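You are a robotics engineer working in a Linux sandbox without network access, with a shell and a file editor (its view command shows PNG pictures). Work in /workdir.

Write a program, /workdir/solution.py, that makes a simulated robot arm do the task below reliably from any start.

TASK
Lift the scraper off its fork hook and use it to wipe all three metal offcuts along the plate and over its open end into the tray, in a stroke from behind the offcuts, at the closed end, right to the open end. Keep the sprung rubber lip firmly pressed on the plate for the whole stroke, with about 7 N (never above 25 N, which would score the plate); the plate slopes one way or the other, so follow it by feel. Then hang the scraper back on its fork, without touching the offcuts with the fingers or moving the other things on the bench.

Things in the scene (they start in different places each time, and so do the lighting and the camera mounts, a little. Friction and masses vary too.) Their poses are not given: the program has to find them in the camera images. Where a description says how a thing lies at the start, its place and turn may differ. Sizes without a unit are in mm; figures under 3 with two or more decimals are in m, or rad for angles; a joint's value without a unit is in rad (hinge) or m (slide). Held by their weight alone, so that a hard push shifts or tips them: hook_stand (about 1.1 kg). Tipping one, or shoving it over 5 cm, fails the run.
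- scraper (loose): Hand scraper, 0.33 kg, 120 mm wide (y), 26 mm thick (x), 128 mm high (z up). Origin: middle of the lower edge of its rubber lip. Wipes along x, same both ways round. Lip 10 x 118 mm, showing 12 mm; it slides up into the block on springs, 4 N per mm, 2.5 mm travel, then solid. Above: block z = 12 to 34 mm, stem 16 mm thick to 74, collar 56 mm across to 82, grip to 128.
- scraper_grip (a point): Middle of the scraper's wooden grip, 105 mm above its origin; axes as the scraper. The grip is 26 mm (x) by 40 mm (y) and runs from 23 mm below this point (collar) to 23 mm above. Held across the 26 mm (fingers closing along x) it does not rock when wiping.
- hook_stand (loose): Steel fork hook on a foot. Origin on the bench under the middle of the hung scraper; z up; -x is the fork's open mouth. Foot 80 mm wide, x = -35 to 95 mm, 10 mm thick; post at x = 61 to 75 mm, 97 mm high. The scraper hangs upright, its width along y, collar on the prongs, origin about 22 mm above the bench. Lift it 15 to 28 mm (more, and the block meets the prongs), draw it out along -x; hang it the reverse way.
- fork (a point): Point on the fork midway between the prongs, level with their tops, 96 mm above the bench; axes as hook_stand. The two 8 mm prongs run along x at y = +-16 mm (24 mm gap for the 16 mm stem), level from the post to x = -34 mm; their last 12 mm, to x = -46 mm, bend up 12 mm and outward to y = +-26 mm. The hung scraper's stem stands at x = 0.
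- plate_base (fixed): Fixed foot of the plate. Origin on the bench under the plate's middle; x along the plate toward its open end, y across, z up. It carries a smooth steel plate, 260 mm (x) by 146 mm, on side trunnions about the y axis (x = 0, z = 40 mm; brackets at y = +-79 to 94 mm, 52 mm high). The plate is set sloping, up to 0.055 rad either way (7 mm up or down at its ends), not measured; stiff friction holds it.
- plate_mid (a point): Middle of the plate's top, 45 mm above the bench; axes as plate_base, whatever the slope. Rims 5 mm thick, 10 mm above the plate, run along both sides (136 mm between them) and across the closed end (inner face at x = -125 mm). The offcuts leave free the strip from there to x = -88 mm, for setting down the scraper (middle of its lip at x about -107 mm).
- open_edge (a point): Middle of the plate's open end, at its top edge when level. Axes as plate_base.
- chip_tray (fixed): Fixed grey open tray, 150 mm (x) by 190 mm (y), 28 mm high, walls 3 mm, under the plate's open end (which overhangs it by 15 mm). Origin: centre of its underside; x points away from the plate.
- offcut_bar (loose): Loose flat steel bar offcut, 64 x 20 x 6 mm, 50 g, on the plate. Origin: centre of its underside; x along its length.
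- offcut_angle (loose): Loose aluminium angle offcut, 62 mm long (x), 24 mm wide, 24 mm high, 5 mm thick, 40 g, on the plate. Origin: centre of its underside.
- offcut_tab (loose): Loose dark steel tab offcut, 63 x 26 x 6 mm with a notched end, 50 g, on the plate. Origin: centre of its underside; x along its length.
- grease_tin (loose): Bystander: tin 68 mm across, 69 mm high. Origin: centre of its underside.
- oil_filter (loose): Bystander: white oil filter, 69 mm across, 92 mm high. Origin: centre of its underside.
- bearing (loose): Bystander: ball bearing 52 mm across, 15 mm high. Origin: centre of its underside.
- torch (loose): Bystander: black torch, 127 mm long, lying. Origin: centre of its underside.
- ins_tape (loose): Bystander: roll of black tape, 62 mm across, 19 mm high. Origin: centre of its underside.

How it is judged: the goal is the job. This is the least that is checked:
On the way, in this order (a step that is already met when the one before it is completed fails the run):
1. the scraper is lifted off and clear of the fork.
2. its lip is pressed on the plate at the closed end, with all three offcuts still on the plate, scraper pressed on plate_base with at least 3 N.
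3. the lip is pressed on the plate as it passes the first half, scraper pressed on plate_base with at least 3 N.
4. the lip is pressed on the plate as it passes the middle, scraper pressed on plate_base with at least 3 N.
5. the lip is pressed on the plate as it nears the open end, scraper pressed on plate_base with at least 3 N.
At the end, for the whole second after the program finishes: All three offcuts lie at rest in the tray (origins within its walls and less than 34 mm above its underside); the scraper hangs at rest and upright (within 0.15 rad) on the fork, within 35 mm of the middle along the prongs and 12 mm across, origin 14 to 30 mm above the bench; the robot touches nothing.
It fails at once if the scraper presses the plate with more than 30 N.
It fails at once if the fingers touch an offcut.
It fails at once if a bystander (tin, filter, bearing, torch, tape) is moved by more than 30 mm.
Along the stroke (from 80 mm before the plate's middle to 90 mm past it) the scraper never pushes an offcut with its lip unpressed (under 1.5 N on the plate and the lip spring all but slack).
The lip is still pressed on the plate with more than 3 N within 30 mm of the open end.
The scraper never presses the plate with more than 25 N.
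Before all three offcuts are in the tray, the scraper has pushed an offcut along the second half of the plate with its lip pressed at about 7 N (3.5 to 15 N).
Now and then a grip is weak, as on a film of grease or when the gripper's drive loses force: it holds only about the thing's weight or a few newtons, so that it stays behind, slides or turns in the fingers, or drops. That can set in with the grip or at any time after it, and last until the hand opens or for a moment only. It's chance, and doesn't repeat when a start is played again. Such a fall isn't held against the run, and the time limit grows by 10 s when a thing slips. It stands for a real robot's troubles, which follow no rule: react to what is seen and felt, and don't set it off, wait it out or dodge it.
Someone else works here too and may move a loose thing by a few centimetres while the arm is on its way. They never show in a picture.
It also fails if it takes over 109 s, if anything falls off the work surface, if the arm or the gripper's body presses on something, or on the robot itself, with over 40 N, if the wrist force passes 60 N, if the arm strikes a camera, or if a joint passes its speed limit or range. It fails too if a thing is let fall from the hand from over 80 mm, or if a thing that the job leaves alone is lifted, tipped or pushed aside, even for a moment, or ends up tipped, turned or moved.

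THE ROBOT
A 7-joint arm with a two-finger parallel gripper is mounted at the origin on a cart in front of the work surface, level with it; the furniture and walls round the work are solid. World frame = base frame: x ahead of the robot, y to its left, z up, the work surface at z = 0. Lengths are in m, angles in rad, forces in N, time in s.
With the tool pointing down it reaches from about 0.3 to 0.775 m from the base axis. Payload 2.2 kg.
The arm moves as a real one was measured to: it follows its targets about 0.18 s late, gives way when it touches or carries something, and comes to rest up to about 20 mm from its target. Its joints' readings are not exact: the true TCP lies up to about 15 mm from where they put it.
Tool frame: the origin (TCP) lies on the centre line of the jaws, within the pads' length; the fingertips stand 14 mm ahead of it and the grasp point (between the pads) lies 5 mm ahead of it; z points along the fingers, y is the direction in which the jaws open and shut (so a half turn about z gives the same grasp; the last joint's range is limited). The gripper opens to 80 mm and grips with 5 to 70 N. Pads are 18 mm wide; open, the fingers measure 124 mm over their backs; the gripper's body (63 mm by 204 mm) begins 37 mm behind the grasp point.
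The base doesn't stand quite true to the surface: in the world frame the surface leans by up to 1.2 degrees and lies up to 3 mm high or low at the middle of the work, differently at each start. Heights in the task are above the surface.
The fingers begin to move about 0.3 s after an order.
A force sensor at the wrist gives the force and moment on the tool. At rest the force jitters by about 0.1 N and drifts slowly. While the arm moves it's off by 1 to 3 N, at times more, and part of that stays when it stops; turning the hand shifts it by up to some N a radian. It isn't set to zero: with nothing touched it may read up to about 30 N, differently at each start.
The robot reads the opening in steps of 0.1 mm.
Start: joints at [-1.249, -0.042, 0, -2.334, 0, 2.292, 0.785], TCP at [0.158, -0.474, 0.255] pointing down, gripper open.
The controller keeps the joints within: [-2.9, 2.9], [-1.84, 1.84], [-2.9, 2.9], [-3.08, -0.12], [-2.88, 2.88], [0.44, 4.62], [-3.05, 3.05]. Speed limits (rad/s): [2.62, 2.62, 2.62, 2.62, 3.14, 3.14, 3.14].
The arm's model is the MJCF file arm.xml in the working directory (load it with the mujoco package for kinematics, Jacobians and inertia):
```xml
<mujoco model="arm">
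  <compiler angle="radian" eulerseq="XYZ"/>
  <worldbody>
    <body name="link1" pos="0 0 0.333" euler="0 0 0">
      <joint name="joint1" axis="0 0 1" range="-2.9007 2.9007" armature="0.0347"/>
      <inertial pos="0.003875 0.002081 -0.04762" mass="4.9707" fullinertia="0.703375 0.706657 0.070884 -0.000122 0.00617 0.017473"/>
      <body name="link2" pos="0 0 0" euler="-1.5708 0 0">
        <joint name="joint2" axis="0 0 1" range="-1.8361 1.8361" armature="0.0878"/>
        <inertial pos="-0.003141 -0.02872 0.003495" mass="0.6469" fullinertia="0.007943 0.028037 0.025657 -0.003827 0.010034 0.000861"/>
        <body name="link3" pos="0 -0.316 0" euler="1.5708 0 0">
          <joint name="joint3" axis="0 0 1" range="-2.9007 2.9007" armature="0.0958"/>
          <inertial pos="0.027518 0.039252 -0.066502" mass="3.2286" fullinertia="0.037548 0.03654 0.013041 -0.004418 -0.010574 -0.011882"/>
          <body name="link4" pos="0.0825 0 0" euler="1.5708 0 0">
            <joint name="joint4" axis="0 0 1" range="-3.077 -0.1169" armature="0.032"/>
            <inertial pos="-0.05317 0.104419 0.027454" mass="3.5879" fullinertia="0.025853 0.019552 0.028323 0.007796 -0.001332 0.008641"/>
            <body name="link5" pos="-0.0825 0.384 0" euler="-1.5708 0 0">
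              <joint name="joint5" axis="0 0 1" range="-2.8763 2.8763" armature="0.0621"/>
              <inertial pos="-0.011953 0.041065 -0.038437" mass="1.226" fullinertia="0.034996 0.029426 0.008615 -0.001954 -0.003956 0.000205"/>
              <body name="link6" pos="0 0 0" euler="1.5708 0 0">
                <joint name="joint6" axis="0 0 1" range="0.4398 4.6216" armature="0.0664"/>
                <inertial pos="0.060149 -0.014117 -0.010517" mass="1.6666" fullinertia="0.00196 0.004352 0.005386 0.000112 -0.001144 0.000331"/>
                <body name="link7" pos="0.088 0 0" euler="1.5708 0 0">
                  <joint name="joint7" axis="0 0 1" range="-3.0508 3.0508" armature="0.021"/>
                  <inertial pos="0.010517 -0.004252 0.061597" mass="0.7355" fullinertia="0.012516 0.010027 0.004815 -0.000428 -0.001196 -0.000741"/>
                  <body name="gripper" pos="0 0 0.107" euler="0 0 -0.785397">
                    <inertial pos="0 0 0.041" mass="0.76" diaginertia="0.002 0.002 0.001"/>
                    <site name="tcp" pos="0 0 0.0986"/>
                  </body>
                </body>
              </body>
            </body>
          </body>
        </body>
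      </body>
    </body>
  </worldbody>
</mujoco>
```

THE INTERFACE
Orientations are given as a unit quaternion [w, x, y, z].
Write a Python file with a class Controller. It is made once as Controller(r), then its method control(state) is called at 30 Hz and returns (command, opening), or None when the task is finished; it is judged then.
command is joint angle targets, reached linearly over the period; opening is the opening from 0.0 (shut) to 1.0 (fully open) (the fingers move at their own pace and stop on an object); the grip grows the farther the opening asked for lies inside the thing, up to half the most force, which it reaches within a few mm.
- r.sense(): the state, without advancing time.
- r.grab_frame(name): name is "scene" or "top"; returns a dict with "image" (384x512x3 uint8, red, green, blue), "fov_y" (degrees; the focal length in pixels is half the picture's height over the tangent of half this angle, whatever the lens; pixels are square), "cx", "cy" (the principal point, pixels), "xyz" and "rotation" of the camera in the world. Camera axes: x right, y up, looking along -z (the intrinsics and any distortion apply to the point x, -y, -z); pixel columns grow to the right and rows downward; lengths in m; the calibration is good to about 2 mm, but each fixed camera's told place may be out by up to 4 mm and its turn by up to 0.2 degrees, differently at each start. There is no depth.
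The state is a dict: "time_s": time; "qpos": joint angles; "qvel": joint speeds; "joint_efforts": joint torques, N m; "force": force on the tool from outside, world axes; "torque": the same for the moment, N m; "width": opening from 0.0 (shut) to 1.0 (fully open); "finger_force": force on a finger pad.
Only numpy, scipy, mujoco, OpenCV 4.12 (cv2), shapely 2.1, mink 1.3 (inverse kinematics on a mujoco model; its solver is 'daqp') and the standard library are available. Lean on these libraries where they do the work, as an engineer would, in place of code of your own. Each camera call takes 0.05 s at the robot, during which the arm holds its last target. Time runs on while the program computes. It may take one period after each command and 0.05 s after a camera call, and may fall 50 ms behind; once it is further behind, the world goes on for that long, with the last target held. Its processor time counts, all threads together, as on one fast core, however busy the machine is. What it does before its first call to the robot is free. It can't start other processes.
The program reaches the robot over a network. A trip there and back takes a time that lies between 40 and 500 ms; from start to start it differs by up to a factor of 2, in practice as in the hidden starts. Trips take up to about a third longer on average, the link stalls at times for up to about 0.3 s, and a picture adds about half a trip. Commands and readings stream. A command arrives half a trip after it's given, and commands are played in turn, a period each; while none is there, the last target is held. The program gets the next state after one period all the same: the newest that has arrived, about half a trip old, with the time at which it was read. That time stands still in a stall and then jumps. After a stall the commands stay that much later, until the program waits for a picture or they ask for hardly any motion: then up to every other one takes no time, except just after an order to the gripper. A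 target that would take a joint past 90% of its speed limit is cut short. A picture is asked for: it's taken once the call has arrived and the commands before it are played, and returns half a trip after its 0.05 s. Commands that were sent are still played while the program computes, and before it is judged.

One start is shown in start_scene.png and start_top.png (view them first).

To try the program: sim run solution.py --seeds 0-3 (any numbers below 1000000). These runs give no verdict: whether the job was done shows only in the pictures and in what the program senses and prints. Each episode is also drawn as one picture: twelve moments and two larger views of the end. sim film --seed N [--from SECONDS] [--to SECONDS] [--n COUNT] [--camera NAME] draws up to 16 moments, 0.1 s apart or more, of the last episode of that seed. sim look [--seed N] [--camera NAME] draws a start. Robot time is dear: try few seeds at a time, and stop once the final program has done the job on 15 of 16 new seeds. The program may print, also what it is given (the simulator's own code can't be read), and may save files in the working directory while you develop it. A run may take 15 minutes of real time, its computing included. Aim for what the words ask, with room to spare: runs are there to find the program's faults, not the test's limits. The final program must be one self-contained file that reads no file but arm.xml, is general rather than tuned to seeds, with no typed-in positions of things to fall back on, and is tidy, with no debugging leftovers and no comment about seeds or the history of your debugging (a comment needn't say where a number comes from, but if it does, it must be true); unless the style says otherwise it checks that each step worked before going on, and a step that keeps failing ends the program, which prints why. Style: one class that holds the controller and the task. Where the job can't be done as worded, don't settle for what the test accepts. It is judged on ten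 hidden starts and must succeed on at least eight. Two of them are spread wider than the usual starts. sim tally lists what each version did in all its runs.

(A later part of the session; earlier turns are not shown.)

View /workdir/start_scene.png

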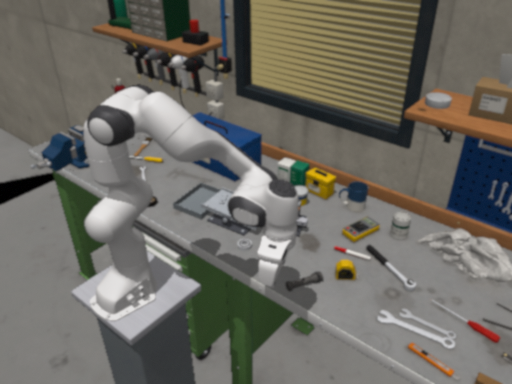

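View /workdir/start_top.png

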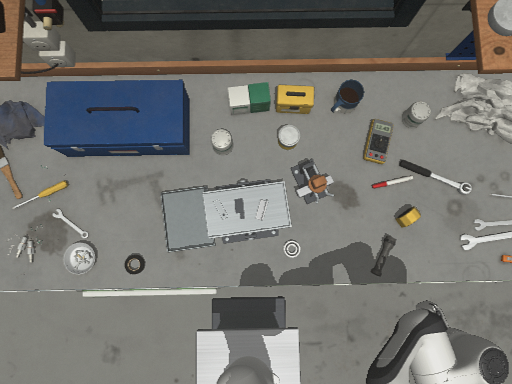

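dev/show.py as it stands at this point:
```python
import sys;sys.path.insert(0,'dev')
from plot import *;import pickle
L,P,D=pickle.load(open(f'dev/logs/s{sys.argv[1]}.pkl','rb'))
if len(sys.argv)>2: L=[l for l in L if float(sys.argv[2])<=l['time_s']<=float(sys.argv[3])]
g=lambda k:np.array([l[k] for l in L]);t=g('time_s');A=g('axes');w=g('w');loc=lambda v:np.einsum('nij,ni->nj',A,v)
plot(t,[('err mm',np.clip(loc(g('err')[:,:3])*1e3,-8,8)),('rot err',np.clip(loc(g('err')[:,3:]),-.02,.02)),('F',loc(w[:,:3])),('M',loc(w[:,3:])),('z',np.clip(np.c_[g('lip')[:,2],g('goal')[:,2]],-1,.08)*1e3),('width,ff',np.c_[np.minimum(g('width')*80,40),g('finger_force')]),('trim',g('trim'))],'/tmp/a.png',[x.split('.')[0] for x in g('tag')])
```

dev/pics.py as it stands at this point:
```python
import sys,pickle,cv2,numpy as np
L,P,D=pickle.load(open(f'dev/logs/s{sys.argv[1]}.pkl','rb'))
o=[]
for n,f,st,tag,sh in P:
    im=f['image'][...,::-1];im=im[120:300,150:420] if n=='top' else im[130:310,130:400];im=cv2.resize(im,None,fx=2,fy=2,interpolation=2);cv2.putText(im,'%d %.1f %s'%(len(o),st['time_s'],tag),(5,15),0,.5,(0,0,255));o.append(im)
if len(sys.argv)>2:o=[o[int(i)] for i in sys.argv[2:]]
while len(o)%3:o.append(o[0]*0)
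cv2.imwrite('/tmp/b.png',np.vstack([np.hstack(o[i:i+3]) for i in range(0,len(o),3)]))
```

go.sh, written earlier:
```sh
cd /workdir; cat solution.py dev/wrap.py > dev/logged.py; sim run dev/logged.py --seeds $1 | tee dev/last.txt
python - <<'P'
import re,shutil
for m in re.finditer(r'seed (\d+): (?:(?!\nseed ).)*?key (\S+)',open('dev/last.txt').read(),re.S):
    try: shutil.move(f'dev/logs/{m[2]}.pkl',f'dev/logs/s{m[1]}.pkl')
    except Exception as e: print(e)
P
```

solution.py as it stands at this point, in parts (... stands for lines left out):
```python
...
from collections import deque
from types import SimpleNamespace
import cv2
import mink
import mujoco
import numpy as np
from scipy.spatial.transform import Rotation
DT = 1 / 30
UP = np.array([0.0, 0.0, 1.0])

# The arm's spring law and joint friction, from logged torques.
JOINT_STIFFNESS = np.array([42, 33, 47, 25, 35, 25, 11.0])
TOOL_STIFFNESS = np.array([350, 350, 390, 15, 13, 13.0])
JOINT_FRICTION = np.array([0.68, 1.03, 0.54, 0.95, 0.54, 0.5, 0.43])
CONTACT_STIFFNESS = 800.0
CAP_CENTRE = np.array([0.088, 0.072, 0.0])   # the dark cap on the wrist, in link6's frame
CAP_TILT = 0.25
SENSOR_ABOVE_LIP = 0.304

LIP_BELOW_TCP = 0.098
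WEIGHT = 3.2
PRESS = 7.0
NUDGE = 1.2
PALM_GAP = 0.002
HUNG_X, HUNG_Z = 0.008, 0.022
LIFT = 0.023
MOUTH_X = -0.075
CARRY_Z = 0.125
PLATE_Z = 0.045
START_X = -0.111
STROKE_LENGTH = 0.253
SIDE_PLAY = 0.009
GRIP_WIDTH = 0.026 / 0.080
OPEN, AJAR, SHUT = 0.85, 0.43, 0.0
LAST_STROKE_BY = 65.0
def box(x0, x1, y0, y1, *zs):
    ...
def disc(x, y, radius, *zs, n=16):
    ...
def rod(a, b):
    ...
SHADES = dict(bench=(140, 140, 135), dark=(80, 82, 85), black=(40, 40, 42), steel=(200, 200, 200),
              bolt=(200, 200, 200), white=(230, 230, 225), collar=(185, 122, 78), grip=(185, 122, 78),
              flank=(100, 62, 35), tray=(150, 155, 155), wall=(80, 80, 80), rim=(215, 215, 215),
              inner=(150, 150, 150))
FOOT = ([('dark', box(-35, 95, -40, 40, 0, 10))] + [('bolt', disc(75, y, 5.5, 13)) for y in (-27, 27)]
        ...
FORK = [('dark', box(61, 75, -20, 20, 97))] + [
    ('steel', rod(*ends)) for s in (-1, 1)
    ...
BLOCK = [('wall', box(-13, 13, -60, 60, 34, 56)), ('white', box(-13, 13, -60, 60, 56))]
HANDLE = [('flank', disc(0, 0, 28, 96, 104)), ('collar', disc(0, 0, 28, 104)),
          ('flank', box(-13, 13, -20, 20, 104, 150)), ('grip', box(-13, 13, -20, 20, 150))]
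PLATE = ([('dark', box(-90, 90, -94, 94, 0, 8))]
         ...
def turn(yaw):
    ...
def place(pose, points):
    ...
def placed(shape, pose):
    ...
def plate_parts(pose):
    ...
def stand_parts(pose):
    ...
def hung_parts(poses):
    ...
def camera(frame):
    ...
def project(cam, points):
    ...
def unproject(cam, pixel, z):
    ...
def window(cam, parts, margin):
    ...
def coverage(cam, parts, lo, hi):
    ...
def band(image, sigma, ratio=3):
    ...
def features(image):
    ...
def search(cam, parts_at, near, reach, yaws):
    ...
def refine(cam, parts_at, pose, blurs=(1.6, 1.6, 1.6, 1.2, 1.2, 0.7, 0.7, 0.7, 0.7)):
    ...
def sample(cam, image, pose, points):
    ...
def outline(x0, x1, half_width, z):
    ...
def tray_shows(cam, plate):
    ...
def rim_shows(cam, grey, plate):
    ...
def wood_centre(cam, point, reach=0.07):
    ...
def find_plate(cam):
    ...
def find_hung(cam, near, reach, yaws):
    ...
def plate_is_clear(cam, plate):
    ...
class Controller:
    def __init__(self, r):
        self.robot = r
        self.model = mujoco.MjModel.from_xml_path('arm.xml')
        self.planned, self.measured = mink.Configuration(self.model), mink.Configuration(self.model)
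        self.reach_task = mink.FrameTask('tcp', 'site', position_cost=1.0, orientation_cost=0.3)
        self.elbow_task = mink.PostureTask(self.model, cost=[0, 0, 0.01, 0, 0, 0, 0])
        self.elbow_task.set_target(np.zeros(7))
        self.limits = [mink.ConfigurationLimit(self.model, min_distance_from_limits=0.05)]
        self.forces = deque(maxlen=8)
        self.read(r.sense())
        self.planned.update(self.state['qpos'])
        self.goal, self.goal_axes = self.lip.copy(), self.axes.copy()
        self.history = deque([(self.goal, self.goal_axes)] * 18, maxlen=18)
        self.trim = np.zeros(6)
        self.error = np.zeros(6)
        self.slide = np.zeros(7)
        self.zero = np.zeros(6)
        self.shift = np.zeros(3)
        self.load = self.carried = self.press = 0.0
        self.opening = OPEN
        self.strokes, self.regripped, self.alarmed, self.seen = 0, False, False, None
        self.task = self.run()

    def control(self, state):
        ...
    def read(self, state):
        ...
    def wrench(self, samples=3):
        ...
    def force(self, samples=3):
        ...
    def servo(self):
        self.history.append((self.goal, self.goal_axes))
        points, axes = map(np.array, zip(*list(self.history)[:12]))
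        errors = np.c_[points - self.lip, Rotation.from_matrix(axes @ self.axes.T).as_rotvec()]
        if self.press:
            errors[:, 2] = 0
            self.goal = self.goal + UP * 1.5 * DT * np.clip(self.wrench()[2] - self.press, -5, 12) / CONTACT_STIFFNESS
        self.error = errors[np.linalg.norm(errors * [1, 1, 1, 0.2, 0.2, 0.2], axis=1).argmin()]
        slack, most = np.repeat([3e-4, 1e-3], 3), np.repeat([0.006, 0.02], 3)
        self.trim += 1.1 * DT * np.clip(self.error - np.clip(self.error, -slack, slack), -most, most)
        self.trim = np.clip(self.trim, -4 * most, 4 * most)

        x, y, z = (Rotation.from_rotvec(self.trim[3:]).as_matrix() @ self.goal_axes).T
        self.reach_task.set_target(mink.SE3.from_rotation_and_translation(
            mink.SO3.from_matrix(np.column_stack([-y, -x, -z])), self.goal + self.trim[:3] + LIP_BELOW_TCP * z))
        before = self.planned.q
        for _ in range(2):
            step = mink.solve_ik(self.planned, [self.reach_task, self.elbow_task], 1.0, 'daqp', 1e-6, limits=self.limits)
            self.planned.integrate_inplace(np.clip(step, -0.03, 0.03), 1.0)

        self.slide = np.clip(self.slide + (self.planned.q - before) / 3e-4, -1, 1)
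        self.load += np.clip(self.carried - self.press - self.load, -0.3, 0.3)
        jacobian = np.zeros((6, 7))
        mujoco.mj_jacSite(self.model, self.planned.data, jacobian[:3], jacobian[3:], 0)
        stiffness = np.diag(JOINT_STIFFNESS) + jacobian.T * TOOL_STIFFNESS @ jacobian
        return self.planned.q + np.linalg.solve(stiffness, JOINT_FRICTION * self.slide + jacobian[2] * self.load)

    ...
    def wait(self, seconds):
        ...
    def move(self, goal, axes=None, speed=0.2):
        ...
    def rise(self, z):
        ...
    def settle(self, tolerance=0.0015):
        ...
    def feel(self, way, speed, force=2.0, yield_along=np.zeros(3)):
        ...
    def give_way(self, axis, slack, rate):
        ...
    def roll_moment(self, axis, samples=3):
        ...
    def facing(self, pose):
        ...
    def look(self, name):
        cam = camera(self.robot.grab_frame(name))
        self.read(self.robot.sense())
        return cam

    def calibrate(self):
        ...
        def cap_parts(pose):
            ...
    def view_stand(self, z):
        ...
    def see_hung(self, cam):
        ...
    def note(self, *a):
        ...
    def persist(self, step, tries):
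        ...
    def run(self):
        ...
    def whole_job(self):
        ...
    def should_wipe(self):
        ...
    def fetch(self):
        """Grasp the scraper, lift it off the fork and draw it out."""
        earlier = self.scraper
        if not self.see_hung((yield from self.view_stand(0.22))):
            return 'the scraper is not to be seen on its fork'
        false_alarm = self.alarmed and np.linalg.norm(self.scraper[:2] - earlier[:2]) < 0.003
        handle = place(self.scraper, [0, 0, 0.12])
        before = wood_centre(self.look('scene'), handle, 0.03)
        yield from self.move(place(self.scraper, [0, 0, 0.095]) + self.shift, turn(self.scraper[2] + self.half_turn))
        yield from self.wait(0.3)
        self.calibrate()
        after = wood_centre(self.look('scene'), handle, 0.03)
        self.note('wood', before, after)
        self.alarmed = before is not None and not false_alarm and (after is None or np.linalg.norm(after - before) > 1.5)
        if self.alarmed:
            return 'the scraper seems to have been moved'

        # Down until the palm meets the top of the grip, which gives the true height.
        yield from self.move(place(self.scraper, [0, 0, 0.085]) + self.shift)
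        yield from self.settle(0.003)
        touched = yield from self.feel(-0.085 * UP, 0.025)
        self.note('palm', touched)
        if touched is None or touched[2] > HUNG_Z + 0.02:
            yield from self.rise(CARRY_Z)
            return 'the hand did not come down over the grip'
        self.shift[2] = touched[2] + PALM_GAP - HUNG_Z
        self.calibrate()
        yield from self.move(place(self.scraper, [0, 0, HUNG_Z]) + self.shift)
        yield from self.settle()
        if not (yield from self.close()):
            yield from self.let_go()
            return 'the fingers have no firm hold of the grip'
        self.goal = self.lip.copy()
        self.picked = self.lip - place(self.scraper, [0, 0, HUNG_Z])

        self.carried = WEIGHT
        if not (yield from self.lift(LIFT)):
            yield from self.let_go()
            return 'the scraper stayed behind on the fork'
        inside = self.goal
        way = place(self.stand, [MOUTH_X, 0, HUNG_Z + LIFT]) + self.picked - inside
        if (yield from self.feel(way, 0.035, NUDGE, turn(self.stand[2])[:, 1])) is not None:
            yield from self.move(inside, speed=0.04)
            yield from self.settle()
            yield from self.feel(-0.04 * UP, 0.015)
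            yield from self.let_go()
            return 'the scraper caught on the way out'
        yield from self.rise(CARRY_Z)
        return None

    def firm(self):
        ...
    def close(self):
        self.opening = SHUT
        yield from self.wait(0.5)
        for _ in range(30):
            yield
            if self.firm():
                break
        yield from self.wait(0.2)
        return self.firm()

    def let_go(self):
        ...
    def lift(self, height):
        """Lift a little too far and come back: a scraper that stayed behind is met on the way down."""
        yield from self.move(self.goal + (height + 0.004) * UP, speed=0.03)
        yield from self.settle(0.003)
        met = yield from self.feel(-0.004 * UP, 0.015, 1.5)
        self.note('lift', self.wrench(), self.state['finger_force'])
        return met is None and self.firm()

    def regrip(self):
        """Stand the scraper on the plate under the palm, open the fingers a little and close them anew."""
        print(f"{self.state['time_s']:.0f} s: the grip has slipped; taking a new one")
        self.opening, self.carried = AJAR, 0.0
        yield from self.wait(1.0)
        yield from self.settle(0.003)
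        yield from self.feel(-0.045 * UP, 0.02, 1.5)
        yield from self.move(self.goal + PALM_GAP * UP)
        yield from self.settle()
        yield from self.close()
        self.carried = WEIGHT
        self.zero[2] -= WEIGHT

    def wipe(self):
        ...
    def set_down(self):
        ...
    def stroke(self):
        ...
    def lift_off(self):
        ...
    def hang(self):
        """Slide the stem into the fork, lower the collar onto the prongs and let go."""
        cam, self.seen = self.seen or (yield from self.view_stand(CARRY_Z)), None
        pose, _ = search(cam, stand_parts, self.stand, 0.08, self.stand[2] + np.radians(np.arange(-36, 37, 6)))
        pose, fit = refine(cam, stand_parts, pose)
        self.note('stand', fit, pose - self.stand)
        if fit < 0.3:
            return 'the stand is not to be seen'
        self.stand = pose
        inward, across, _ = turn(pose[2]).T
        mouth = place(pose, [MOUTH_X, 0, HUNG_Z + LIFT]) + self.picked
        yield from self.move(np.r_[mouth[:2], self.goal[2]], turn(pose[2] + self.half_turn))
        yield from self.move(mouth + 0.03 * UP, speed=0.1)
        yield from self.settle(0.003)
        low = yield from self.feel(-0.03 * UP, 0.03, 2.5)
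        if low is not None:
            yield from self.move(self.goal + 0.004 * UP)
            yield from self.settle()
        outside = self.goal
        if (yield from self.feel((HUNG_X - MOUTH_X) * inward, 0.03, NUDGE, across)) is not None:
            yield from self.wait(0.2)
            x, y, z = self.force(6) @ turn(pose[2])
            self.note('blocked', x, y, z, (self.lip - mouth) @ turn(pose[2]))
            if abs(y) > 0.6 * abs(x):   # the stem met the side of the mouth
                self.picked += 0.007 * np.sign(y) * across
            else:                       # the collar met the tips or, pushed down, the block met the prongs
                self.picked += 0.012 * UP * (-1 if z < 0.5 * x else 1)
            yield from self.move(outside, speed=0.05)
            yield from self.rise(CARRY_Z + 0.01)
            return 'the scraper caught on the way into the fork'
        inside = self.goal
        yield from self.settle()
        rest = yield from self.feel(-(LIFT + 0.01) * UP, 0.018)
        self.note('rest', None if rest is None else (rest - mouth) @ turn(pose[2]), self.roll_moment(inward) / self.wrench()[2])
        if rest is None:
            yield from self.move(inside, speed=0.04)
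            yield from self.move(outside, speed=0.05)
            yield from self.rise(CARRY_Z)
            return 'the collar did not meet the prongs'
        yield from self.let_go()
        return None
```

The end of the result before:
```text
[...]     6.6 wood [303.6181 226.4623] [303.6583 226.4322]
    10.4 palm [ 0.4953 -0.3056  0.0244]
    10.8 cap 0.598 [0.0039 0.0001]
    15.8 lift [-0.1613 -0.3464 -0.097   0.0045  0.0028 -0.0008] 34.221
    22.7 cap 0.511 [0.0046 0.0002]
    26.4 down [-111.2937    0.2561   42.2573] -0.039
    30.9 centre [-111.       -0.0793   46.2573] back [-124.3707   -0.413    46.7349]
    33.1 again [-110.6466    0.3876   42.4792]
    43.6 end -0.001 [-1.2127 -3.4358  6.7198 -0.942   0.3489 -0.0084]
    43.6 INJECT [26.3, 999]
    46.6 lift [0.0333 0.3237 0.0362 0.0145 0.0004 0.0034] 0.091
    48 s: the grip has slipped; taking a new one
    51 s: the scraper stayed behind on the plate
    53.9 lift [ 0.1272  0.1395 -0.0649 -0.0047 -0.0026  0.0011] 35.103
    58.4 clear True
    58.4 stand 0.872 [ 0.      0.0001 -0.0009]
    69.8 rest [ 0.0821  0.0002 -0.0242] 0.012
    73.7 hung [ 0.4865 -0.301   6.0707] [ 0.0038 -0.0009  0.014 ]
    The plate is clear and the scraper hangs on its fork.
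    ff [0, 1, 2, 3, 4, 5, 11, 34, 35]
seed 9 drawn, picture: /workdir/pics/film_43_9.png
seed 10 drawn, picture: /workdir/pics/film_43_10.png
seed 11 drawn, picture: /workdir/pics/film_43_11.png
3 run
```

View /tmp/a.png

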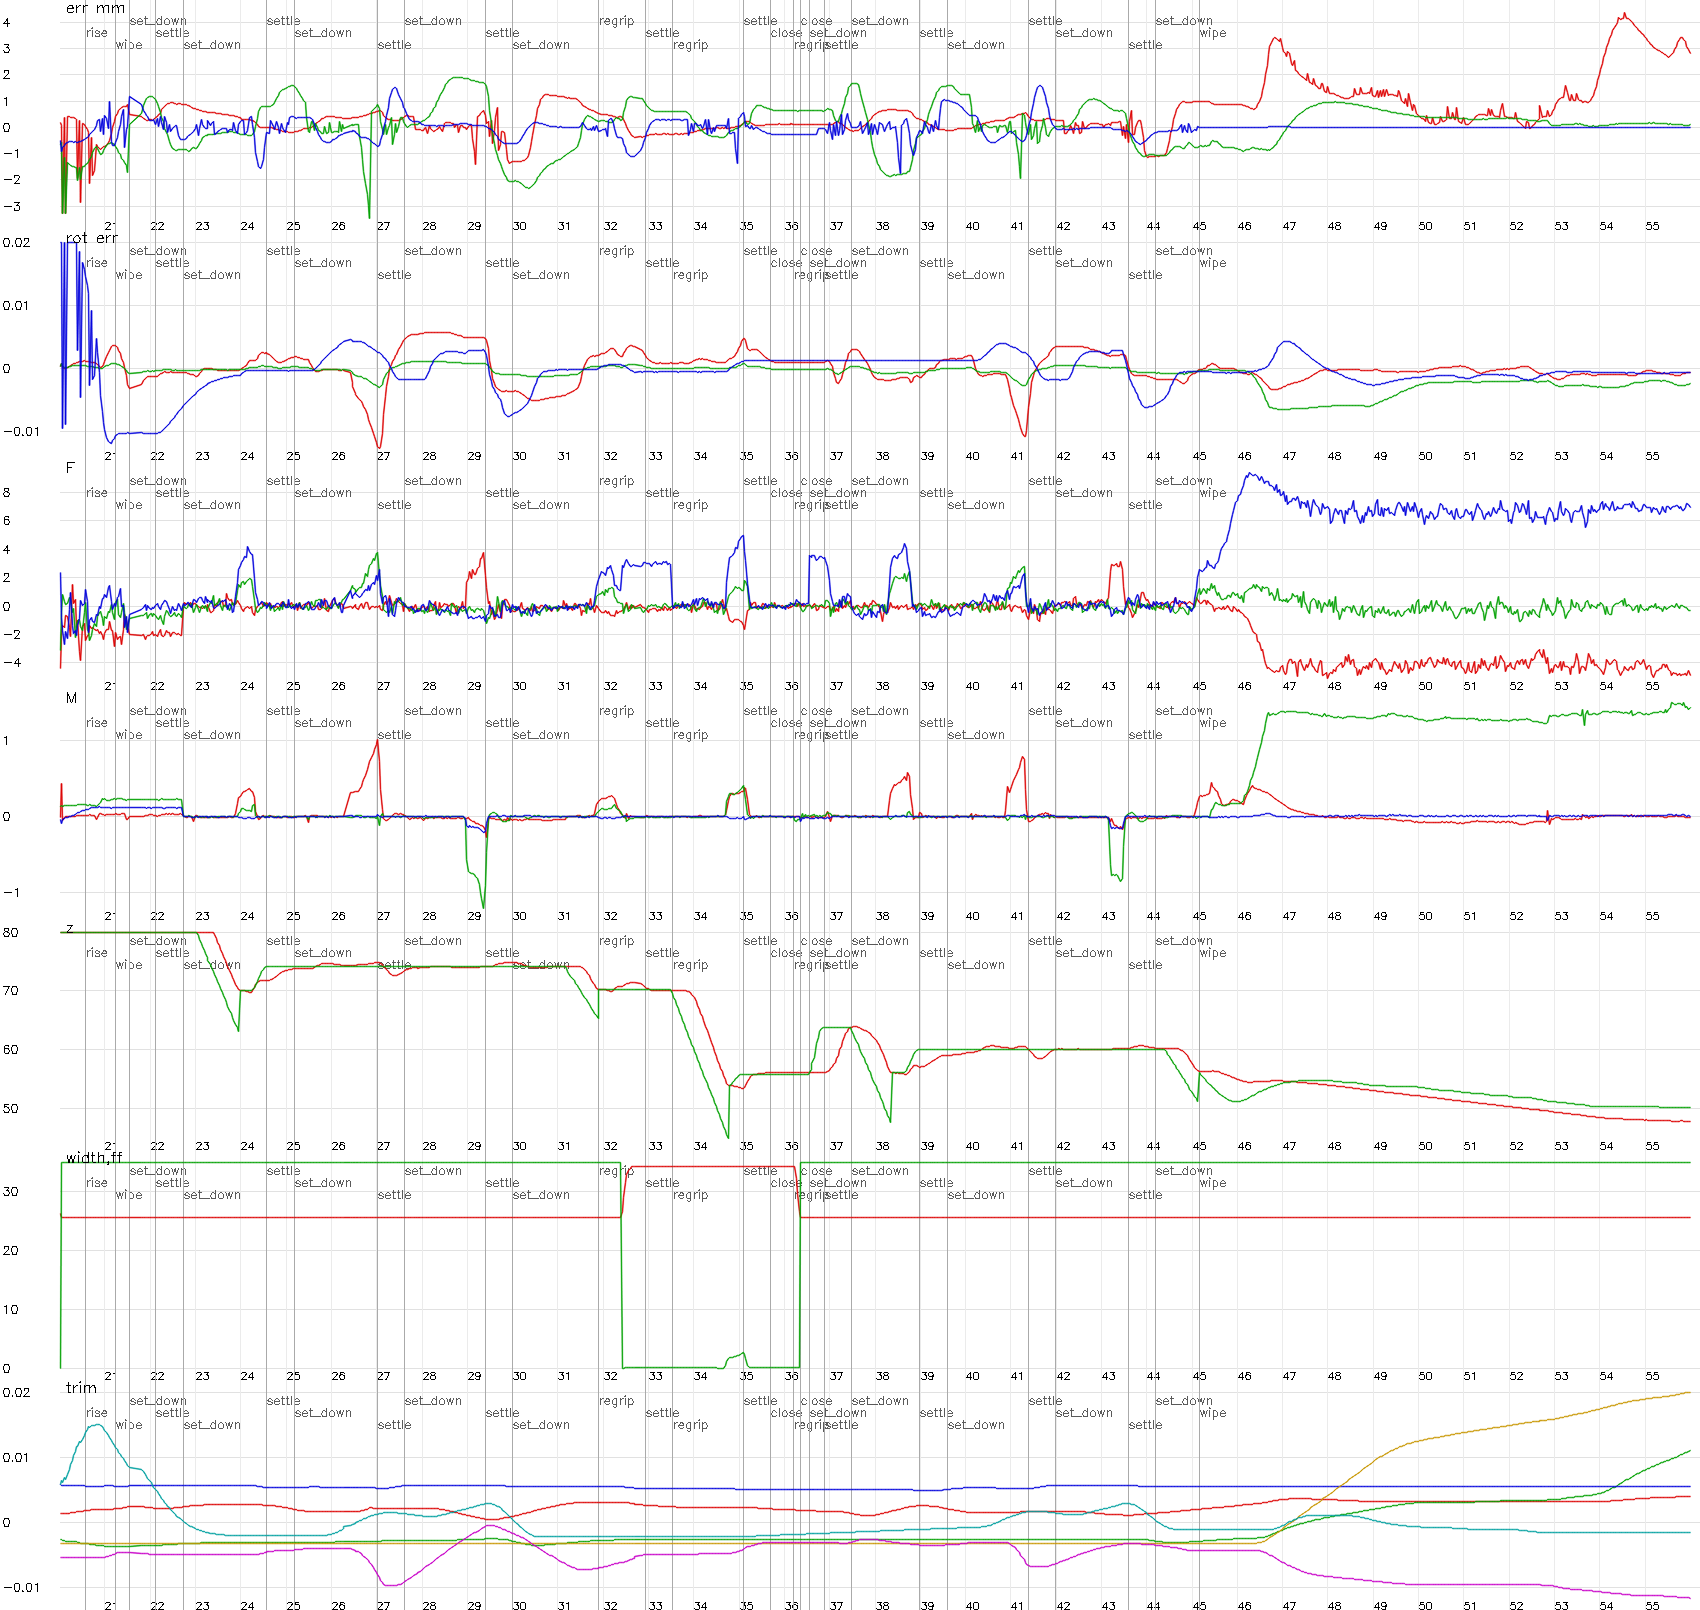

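```bash
cd /workdir; python dev/show.py 11 42 72; python dev/pics.py 11 0 7 8
```

View /tmp/a.png

View /tmp/b.png

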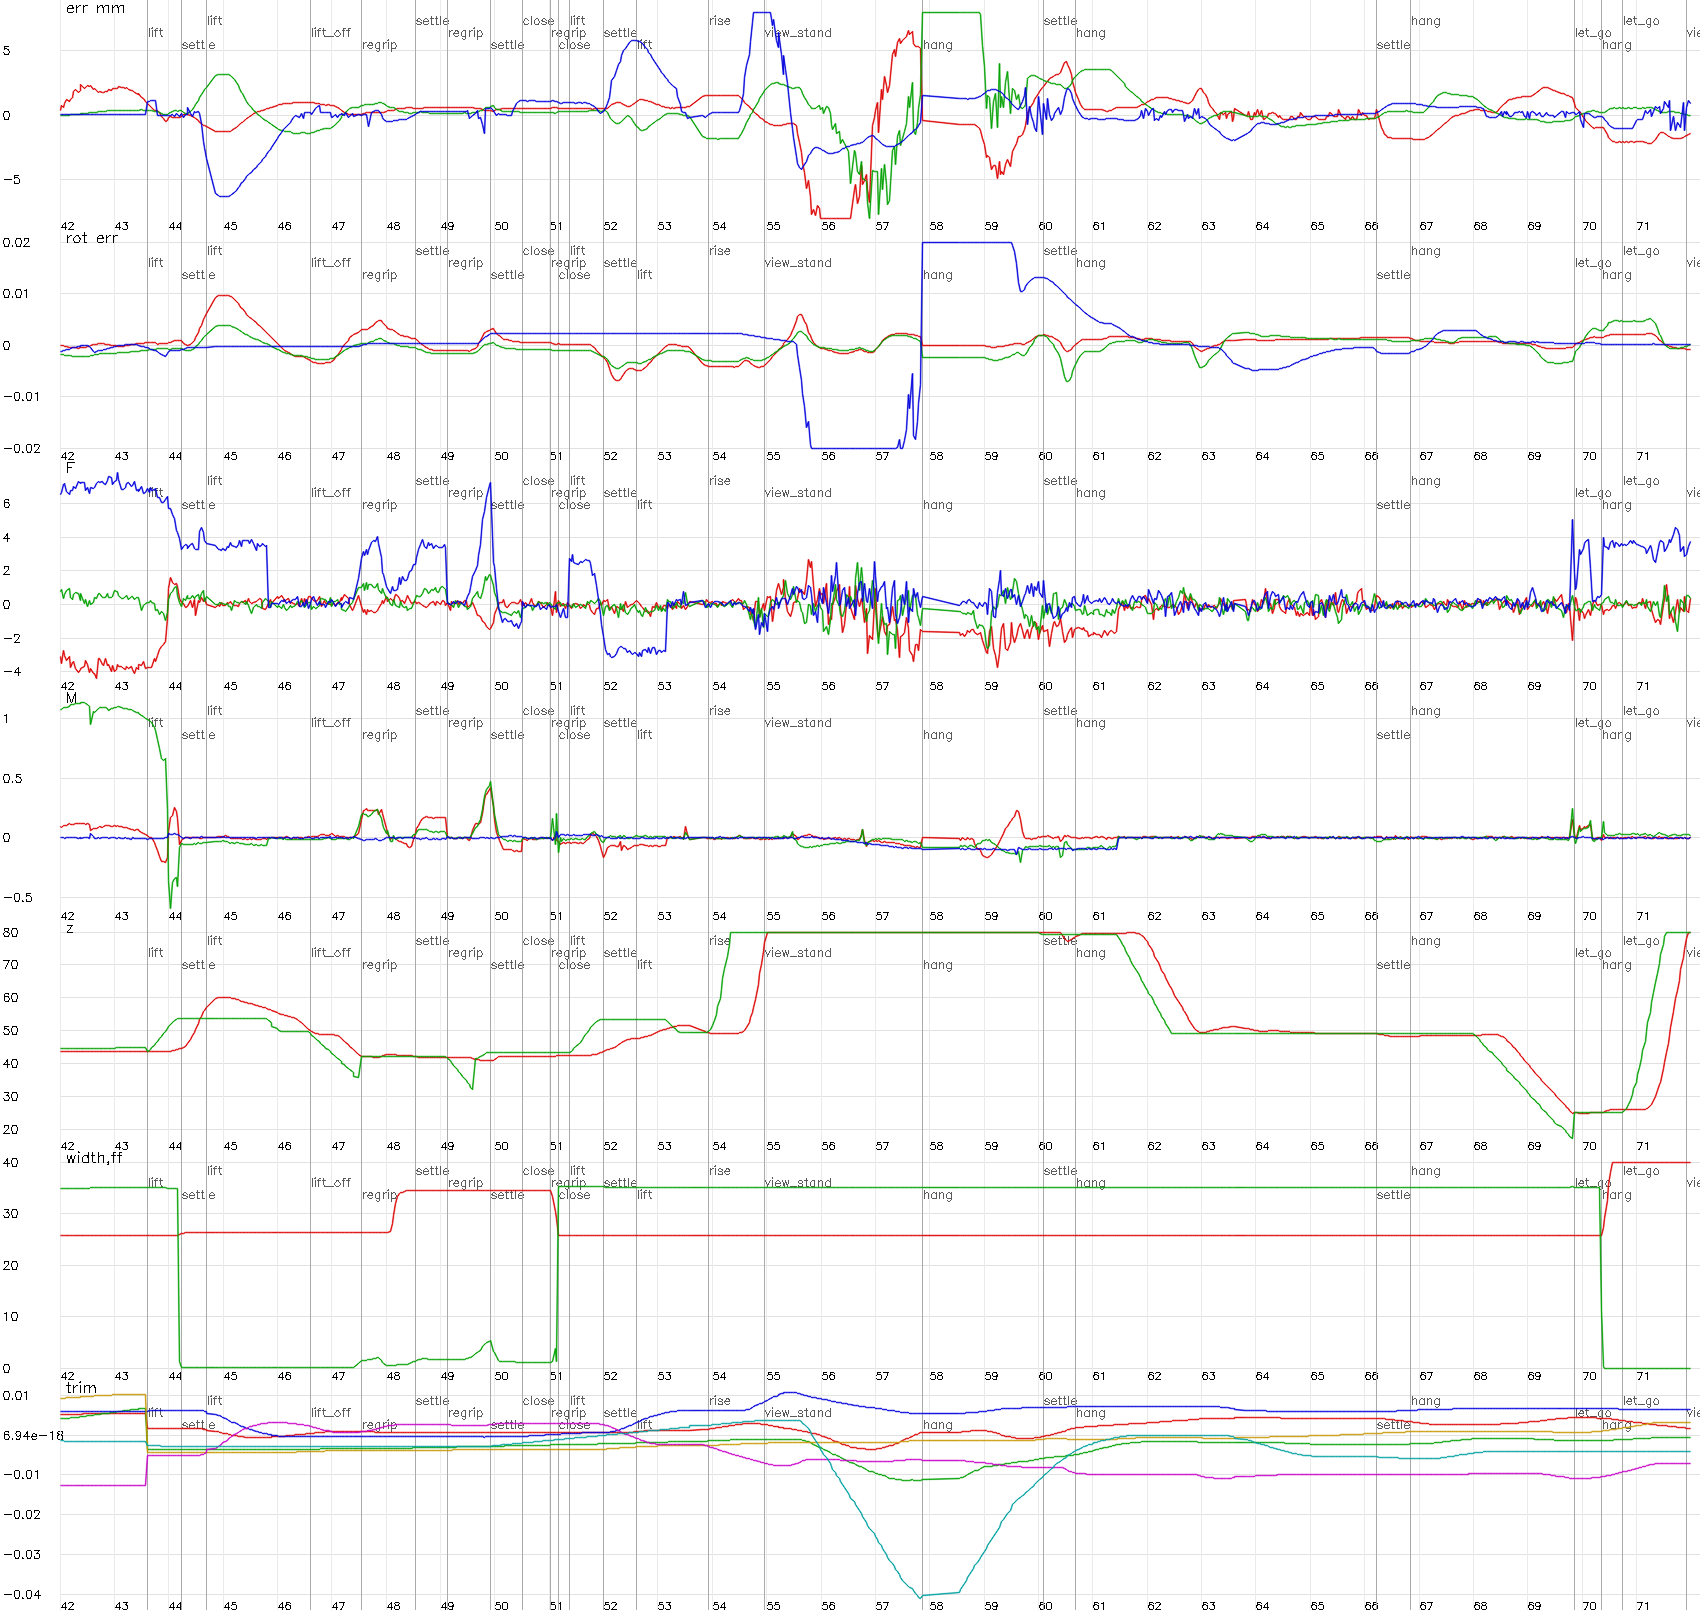

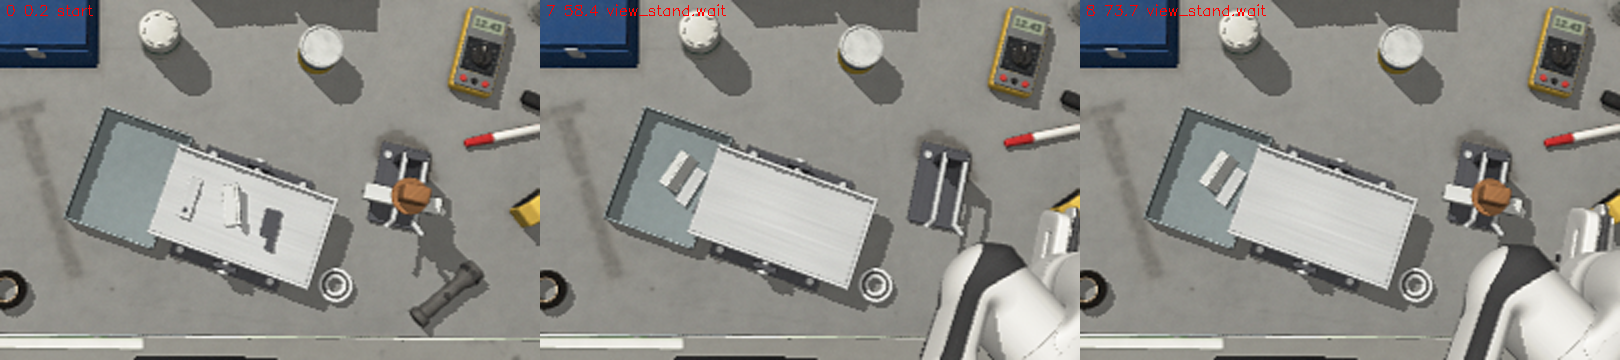

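```bash
cd /workdir; python - <<'E'
s=open('solution.py').read()
def rep(a,b,n=1):
    global s
    assert s.count(a)==n,(a,s.count(a)); s=s.replace(a,b)
rep("deque([(self.goal, self.goal_axes)] * 18, maxlen=18)","deque([(self.goal, self.goal_axes)] * MOST_LAG, maxlen=MOST_LAG)")
rep("list(self.history)[:12]","list(self.history)[:-LEAST_LAG]")
rep("CONTACT_STIFFNESS = 800.0","CONTACT_STIFFNESS = 800.0\nLEAST_LAG, MOST_LAG = 6, 24")
rep("""        self.read(self.robot.sense())
        return cam""","""        self.read(self.robot.sense())
        self.history.extend([(self.goal, self.goal_axes)] * MOST_LAG)
        return cam""")
rep("""        yield from self.wait(0.2)
        return self.firm()""","""        yield from self.wait(0.2)
        self.carried = WEIGHT if self.firm() else 0.0
        self.zero[2] -= self.carried
        return self.firm()""")
rep("""        yield from self.close()
        self.carried = WEIGHT
        self.zero[2] -= WEIGHT
""","""        if not (yield from self.close()) and self.state['width'] < GRIP_WIDTH / 2:
            raise LookupError('the scraper has fallen over')
        self.carried = WEIGHT
""")
rep("""        self.carried = WEIGHT
        if not (yield from self.lift(LIFT))""","""        if not (yield from self.lift(LIFT))""")
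rep("""        yield from self.move(self.goal + (height + 0.004) * UP, speed=0.03)
        yield from self.settle(0.003)
""","""        loaded = self.zero[2]
        yield from self.move(self.goal + (height + 0.004) * UP, speed=0.03)
        yield from self.settle(0.003)
        if self.zero[2] - loaded > WEIGHT / 2:
            return False
""").replace if False else rep("""        yield from self.move(self.goal + (height + 0.004) * UP, speed=0.03)
        yield from self.settle(0.003)
""","""        loaded = self.zero[2]
        yield from self.move(self.goal + (height + 0.004) * UP, speed=0.03)
        yield from self.settle(0.003)
        weighed = self.zero[2] - loaded < WEIGHT / 2
""")
rep("self.note('lift', self.wrench(), self.state['finger_force'])","self.note('lift', self.zero[2] - loaded, met)")
rep("return met is None and self.firm()","return weighed and met is None and self.firm()")
open('solution.py','w').write(s)
E
bash dev/go.sh 13-20 | grep -v -e key -e plate\ \\[ -e drawn
```

```text
seed 13: ran (68.25 s, 2.01 s of it while the program computed)
  peaks (forces smoothed over 0.04 s; joint_speed as a share of its limit): {'wrist_N': 8.07, 'joint_speed': 0.23}
  printed:
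    4.4 hung [ 0.5572 -0.1962  0.4018] [-0.0043  0.0015 -0.0099]
    6.8 cap 0.584 [-0.0016 -0.003 ]
    7.2 wood [284.6339 203.2077] [285.0573 204.1019]
    11.0 palm [ 0.5508 -0.199   0.0247]
    11.4 cap 0.536 [-0.0021 -0.0009]
    16.6 lift -0.519 None
    23.3 cap 0.275 [-0.0007 -0.0013]
    27.4 down [-110.8401   -0.5418   48.7457] 0.011
    32.6 centre [-111.        3.5711   52.7457] back [-121.3171    3.9815   51.8497]
    35.1 again [-107.817     4.1892   48.9161]
    46.0 end 0.005 [-0.6464 -4.6305  6.9362 -1.2916  0.2391 -0.0014]
    48.3 lift -0.103 None
    53.1 clear True
    53.1 stand 0.731 [-0.0001 -0.0001 -0.0008]
    62.5 rest [ 0.0819 -0.0002 -0.0226] -0.05
    66.6 hung [ 0.557  -0.1961  0.404 ] [ 0.006  -0.0017  0.0128]
    The plate is clear and the scraper hangs on its fork.
    ff [0, 1, 35]
seed 14: ran (99.86 s, 2.06 s of it while the program computed)
  peaks (forces smoothed over 0.04 s; joint_speed as a share of its limit): {'wrist_N': 5.93, 'joint_speed': 0.38}
  printed:
    4.4 hung [ 0.6623 -0.2165  5.9139] [-0.0031  0.0012  0.0222]
    6.8 cap 0.52 [ 0.0018 -0.0084]
    7.1 wood [306.2238 200.0699] [306.2453 200.2767]
    10.8 palm [ 0.6622 -0.2233  0.0295]
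    11.1 cap 0.586 [-0.0017 -0.0045]
    16.3 lift -0.291 None
    23.6 cap 0.434 [-0.0006 -0.005 ]
    27.4 down [-111.3637   -0.1803   45.3573] 0.001
    32.2 centre [-111.        2.9373   49.3573] back [-127.4868    3.1417   49.2042]
    34.2 again [-113.4224    3.2245   45.701 ]
    45.7 end 0.012 [ 0.3173 -4.0286  7.1353 -1.1549 -0.1055  0.0014]
    47.7 lift 0.318 None
    52.0 clear False
    55.7 cap 0.434 [-0.0009 -0.005 ]
    59.3 down [-110.995    -0.0262   46.0823] 0.041
    64.0 centre [-111.        4.0435   50.0823] back [-125.891     4.7415   50.1707]
    65.8 again [-111.5985    4.3875   46.3398]
    78.0 end 0.013 [ 0.4651 -4.4996  7.0258 -1.2551 -0.207   0.0091]
    80.0 lift -0.098 None
    84.8 clear False
    84.8 stand 0.774 [-0.0002  0.0001 -0.0015]
    94.3 rest [ 0.0829 -0.0005 -0.0219] 0.041
    98.2 hung [ 0.6621 -0.2164  5.9126] [ 0.0007 -0.0004 -0.0122]
    Stopped: something still lies on the plate
    ff [0, 1, 34, 35]
seed 15: ran (64.67 s, 1.94 s of it while the program computed)
  peaks (forces smoothed over 0.04 s; joint_speed as a share of its limit): {'wrist_N': 6.72, 'joint_speed': 0.22}
  printed:
    4.2 hung [ 0.5155 -0.1819  0.2342] [-0.      0.0015 -0.0018]
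    6.5 cap 0.449 [-0.     -0.0049]
    6.9 wood [275.5722 208.508 ] [275.6757 208.7081]
    10.8 palm [ 0.5146 -0.1851  0.0199]
    11.2 cap 0.443 [ 0.0004 -0.0032]
    15.8 lift -0.394 None
    22.1 cap 0.285 [ 0.0002 -0.0023]
    25.3 down [-111.2711    0.5218   51.3768] -0.044
    29.6 centre [-111.        0.3598   55.3768] back [-122.508    -0.1027   55.1564]
    31.4 again [-108.8931    1.5298   51.8072]
    43.1 end -0.003 [-1.0461 -4.3295  6.8252 -1.3382  0.3753 -0.0159]
    45.1 lift 0.007 None
    49.7 clear True
    49.7 stand 0.756 [-0.0001 -0.0002  0.0019]
    59.2 rest [ 0.0827 -0.0007 -0.0225] 0.027
    63.1 hung [ 0.5154 -0.182   0.2362] [ 0.0057 -0.0025  0.0083]
    The plate is clear and the scraper hangs on its fork.
    ff [0, 1, 13, 34, 35]
seed 16: ran (66.73 s, 1.91 s of it while the program computed)
  peaks (forces smoothed over 0.04 s; joint_speed as a share of its limit): {'wrist_N': 6.92, 'joint_speed': 0.33}
  printed:
    4.0 hung [ 0.501  -0.2809 -0.0905] [0.0046 0.0014 0.008 ]
    6.4 cap 0.497 [ 0.001  -0.0012]
    6.8 wood [296.5742 219.7703] [296.625  220.1771]
    10.3 palm [ 0.5068 -0.2812  0.0308]
    10.7 cap 0.516 [0.     0.0043]
    15.6 lift -0.221 None
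    22.6 cap 0.497 [0.0016 0.0031]
    26.5 down [-111.524    -0.501    40.0167] 0.032
    31.4 centre [-111.        6.5935   44.0167] back [-124.5835    7.9124   43.8874]
    33.7 again [-110.6128    6.8835   40.2259]
    44.6 end 0.02 [-0.4196 -4.5626  7.1771 -1.3542  0.1213  0.0139]
    46.8 lift -0.227 None
    51.2 clear True
    51.2 stand 0.831 [ 0.     -0.0001  0.0022]
    61.2 rest [ 0.0818  0.0001 -0.0225] 0.043
    65.1 hung [ 0.501  -0.2809 -0.0905] [ 0.0026 -0.0014  0.0158]
    The plate is clear and the scraper hangs on its fork.
    ff [0, 1, 13, 34, 35]
seed 17: ran (79.14 s, 2.15 s of it while the program computed)
  peaks (forces smoothed over 0.04 s; joint_speed as a share of its limit): {'wrist_N': 8.46, 'joint_speed': 0.31}
  printed:
    3.7 hung [ 0.4172 -0.3403 -0.0677] [-0.0018  0.0017 -0.0215]
    5.9 cap 0.574 [ 0.002 -0.005]
    6.3 wood [295.6186 238.4661] [295.7248 238.7156]
    10.4 palm [ 0.4179 -0.3439  0.0204]
    10.7 cap 0.549 [ 0.0028 -0.0035]
    15 s: the fingers have no firm hold of the grip
    16.8 hung [ 0.4173 -0.3406 -0.0664] [-0.0052  0.0017 -0.0193]
    19.1 cap 0.549 [ 0.0019 -0.0049]
    19.4 wood [295.1111 238.9231] [295.1696 239.2812]
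    23.4 palm [ 0.4136 -0.3433  0.0203]
    23.8 cap 0.546 [ 0.0026 -0.0034]
    28.5 lift -0.063 None
    35.2 cap 0.541 [ 0.0038 -0.0033]
    38.8 down [-111.3087    0.5831   47.1655] -0.051
    44.2 centre [-111.        4.691    51.1655] back [-126.0164    4.5313   51.3908]
    46.6 again [-112.1664    5.4438   47.3549]
    58.0 end -0.008 [-0.6897 -5.5488  7.2528 -1.5469  0.2434 -0.0078]
    60.3 lift -0.164 None
    64.5 clear True
    64.5 stand 0.731 [-0.0001 -0.0001 -0.0004]
    73.8 rest [ 0.0819 -0.     -0.0223] 0.023
    77.5 hung [ 0.4173 -0.3402 -0.0663] [ 0.0051 -0.0019  0.0021]
    The plate is clear and the scraper hangs on its fork.
    ff [0, 12, 14, 16, 17, 18, 34, 35]
seed 18: ran (66.08 s, 1.95 s of it while the program computed)
  peaks (forces smoothed over 0.04 s; joint_speed as a share of its limit): {'wrist_N': 7.26, 'joint_speed': 0.31}
  printed:
    4.6 hung [ 0.669  -0.2392  5.9901] [-0.0003  0.0007  0.0024]
    7.0 cap 0.56 [ 0.0022 -0.0076]
    7.2 wood [316.967  201.8077] [317.0316 202.1456]
    10.7 palm [ 0.6711 -0.2465  0.0302]
    10.9 cap 0.667 [-0.0027 -0.0042]
    16.2 lift 0.352 None
    23.0 cap 0.327 [-0.0019 -0.0046]
    26.8 down [-111.0079    0.715    41.1575] -0.087
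    31.1 centre [-111.       -1.6241   45.1575] back [-122.1624   -2.1824   45.1221]
    32.8 again [-108.9653   -0.5337   41.6297]
    44.4 end 0.008 [-1.1844 -4.8087  6.7511 -1.3281  0.4502 -0.0109]
    46.5 lift -0.214 None
    51.2 clear True
    51.2 stand 0.873 [-0.     -0.0003  0.0031]
    60.7 rest [ 0.0834 -0.0004 -0.0219] 0.044
    64.5 hung [ 0.669  -0.2392  5.9891] [ 0.0017 -0.0016 -0.0308]
    The plate is clear and the scraper hangs on its fork.
    ff [0, 1, 8, 13, 33, 34, 35]
seed 19: ran (68.18 s, 1.99 s of it while the program computed)
  peaks (forces smoothed over 0.04 s; joint_speed as a share of its limit): {'wrist_N': 7.42, 'joint_speed': 0.35}
  printed:
    4.2 hung [ 0.466  -0.1886  6.0656] [ 0.0048  0.001  -0.0049]
    6.4 cap 0.411 [-0.0015 -0.0071]
    6.6 wood [272.5052 219.2396] [272.629  219.7366]
    10.4 palm [ 0.4691 -0.1957  0.022 ]
    10.6 cap 0.422 [-0.0021 -0.0058]
    15.8 lift 0.146 None
    23.1 cap 0.41 [-0.002  -0.0049]
    26.9 down [-111.2622    0.415    41.4557] -0.041
    31.6 centre [-111.       -0.2574   45.4557] back [-128.849    -0.1665   45.7345]
    33.4 again [-114.9922    0.9956   41.4908]
    46.5 end -0.018 [ 0.0772 -4.8103  7.3277 -1.4123 -0.0191 -0.0266]
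    48.5 lift -0.122 None
    52.9 clear True
    52.9 stand 0.712 [-0.0001 -0.0004  0.0041]
    62.7 rest [ 0.0822 -0.0004 -0.0224] 0.034
    66.6 hung [ 0.4658 -0.1888  6.0677] [ 0.0045 -0.0012 -0.0075]
    The plate is clear and the scraper hangs on its fork.
    ff [0, 34, 35]
seed 20: ran (97.95 s, 2.28 s of it while the program computed)
  peaks (forces smoothed over 0.04 s; joint_speed as a share of its limit): {'wrist_N': 6.97, 'joint_speed': 0.29}
  printed:
    4.2 hung [ 0.4408 -0.2423  0.1074] [-0.0003  0.0031 -0.0108]
    6.4 cap 0.436 [-0.0006  0.0016]
    6.7 wood [273.9766 222.2383] [274.0861 222.4019]
    10.4 palm [ 0.4394 -0.2375  0.0272]
    10.7 cap 0.445 [-0.0008  0.005 ]
    15.4 lift -0.163 None
    22.1 cap 0.558 [-0.0013  0.0041]
    26.0 down [-110.7869    0.2861   46.7653] -0.03
    31.0 centre [-111.        1.5844   50.7653] back [-126.2291    1.7207   51.0725]
    33.5 again [-112.6684    2.4067   47.0544]
    45.0 end -0.01 [-0.3977 -4.1304  7.0096 -1.2028  0.0791 -0.0228]
    47.0 lift 0.294 None
    51.4 clear False
    54.5 cap 0.549 [-0.0019  0.0039]
    58.0 down [-111.3732    0.3061   46.7024] -0.037
    62.4 centre [-111.        0.8353   50.7024] back [-124.586     1.0785   51.01  ]
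    64.5 again [-110.7577    1.7845   46.9349]
    75.9 end -0.011 [ 0.5074 -3.5472  6.8465 -1.0624 -0.1171 -0.0156]
    77.9 lift -0.179 None
    82.4 clear False
    82.4 stand 0.585 [ 0.0006  0.0005 -0.0092]
    92.4 rest [ 0.0818  0.0001 -0.0205] -0.007
    96.3 hung [ 0.4406 -0.2419  0.1009] [ 0.0043 -0.0012  0.0145]
    Stopped: something still lies on the plate
    ff [0, 1, 27, 28, 34, 35]
8 run
```

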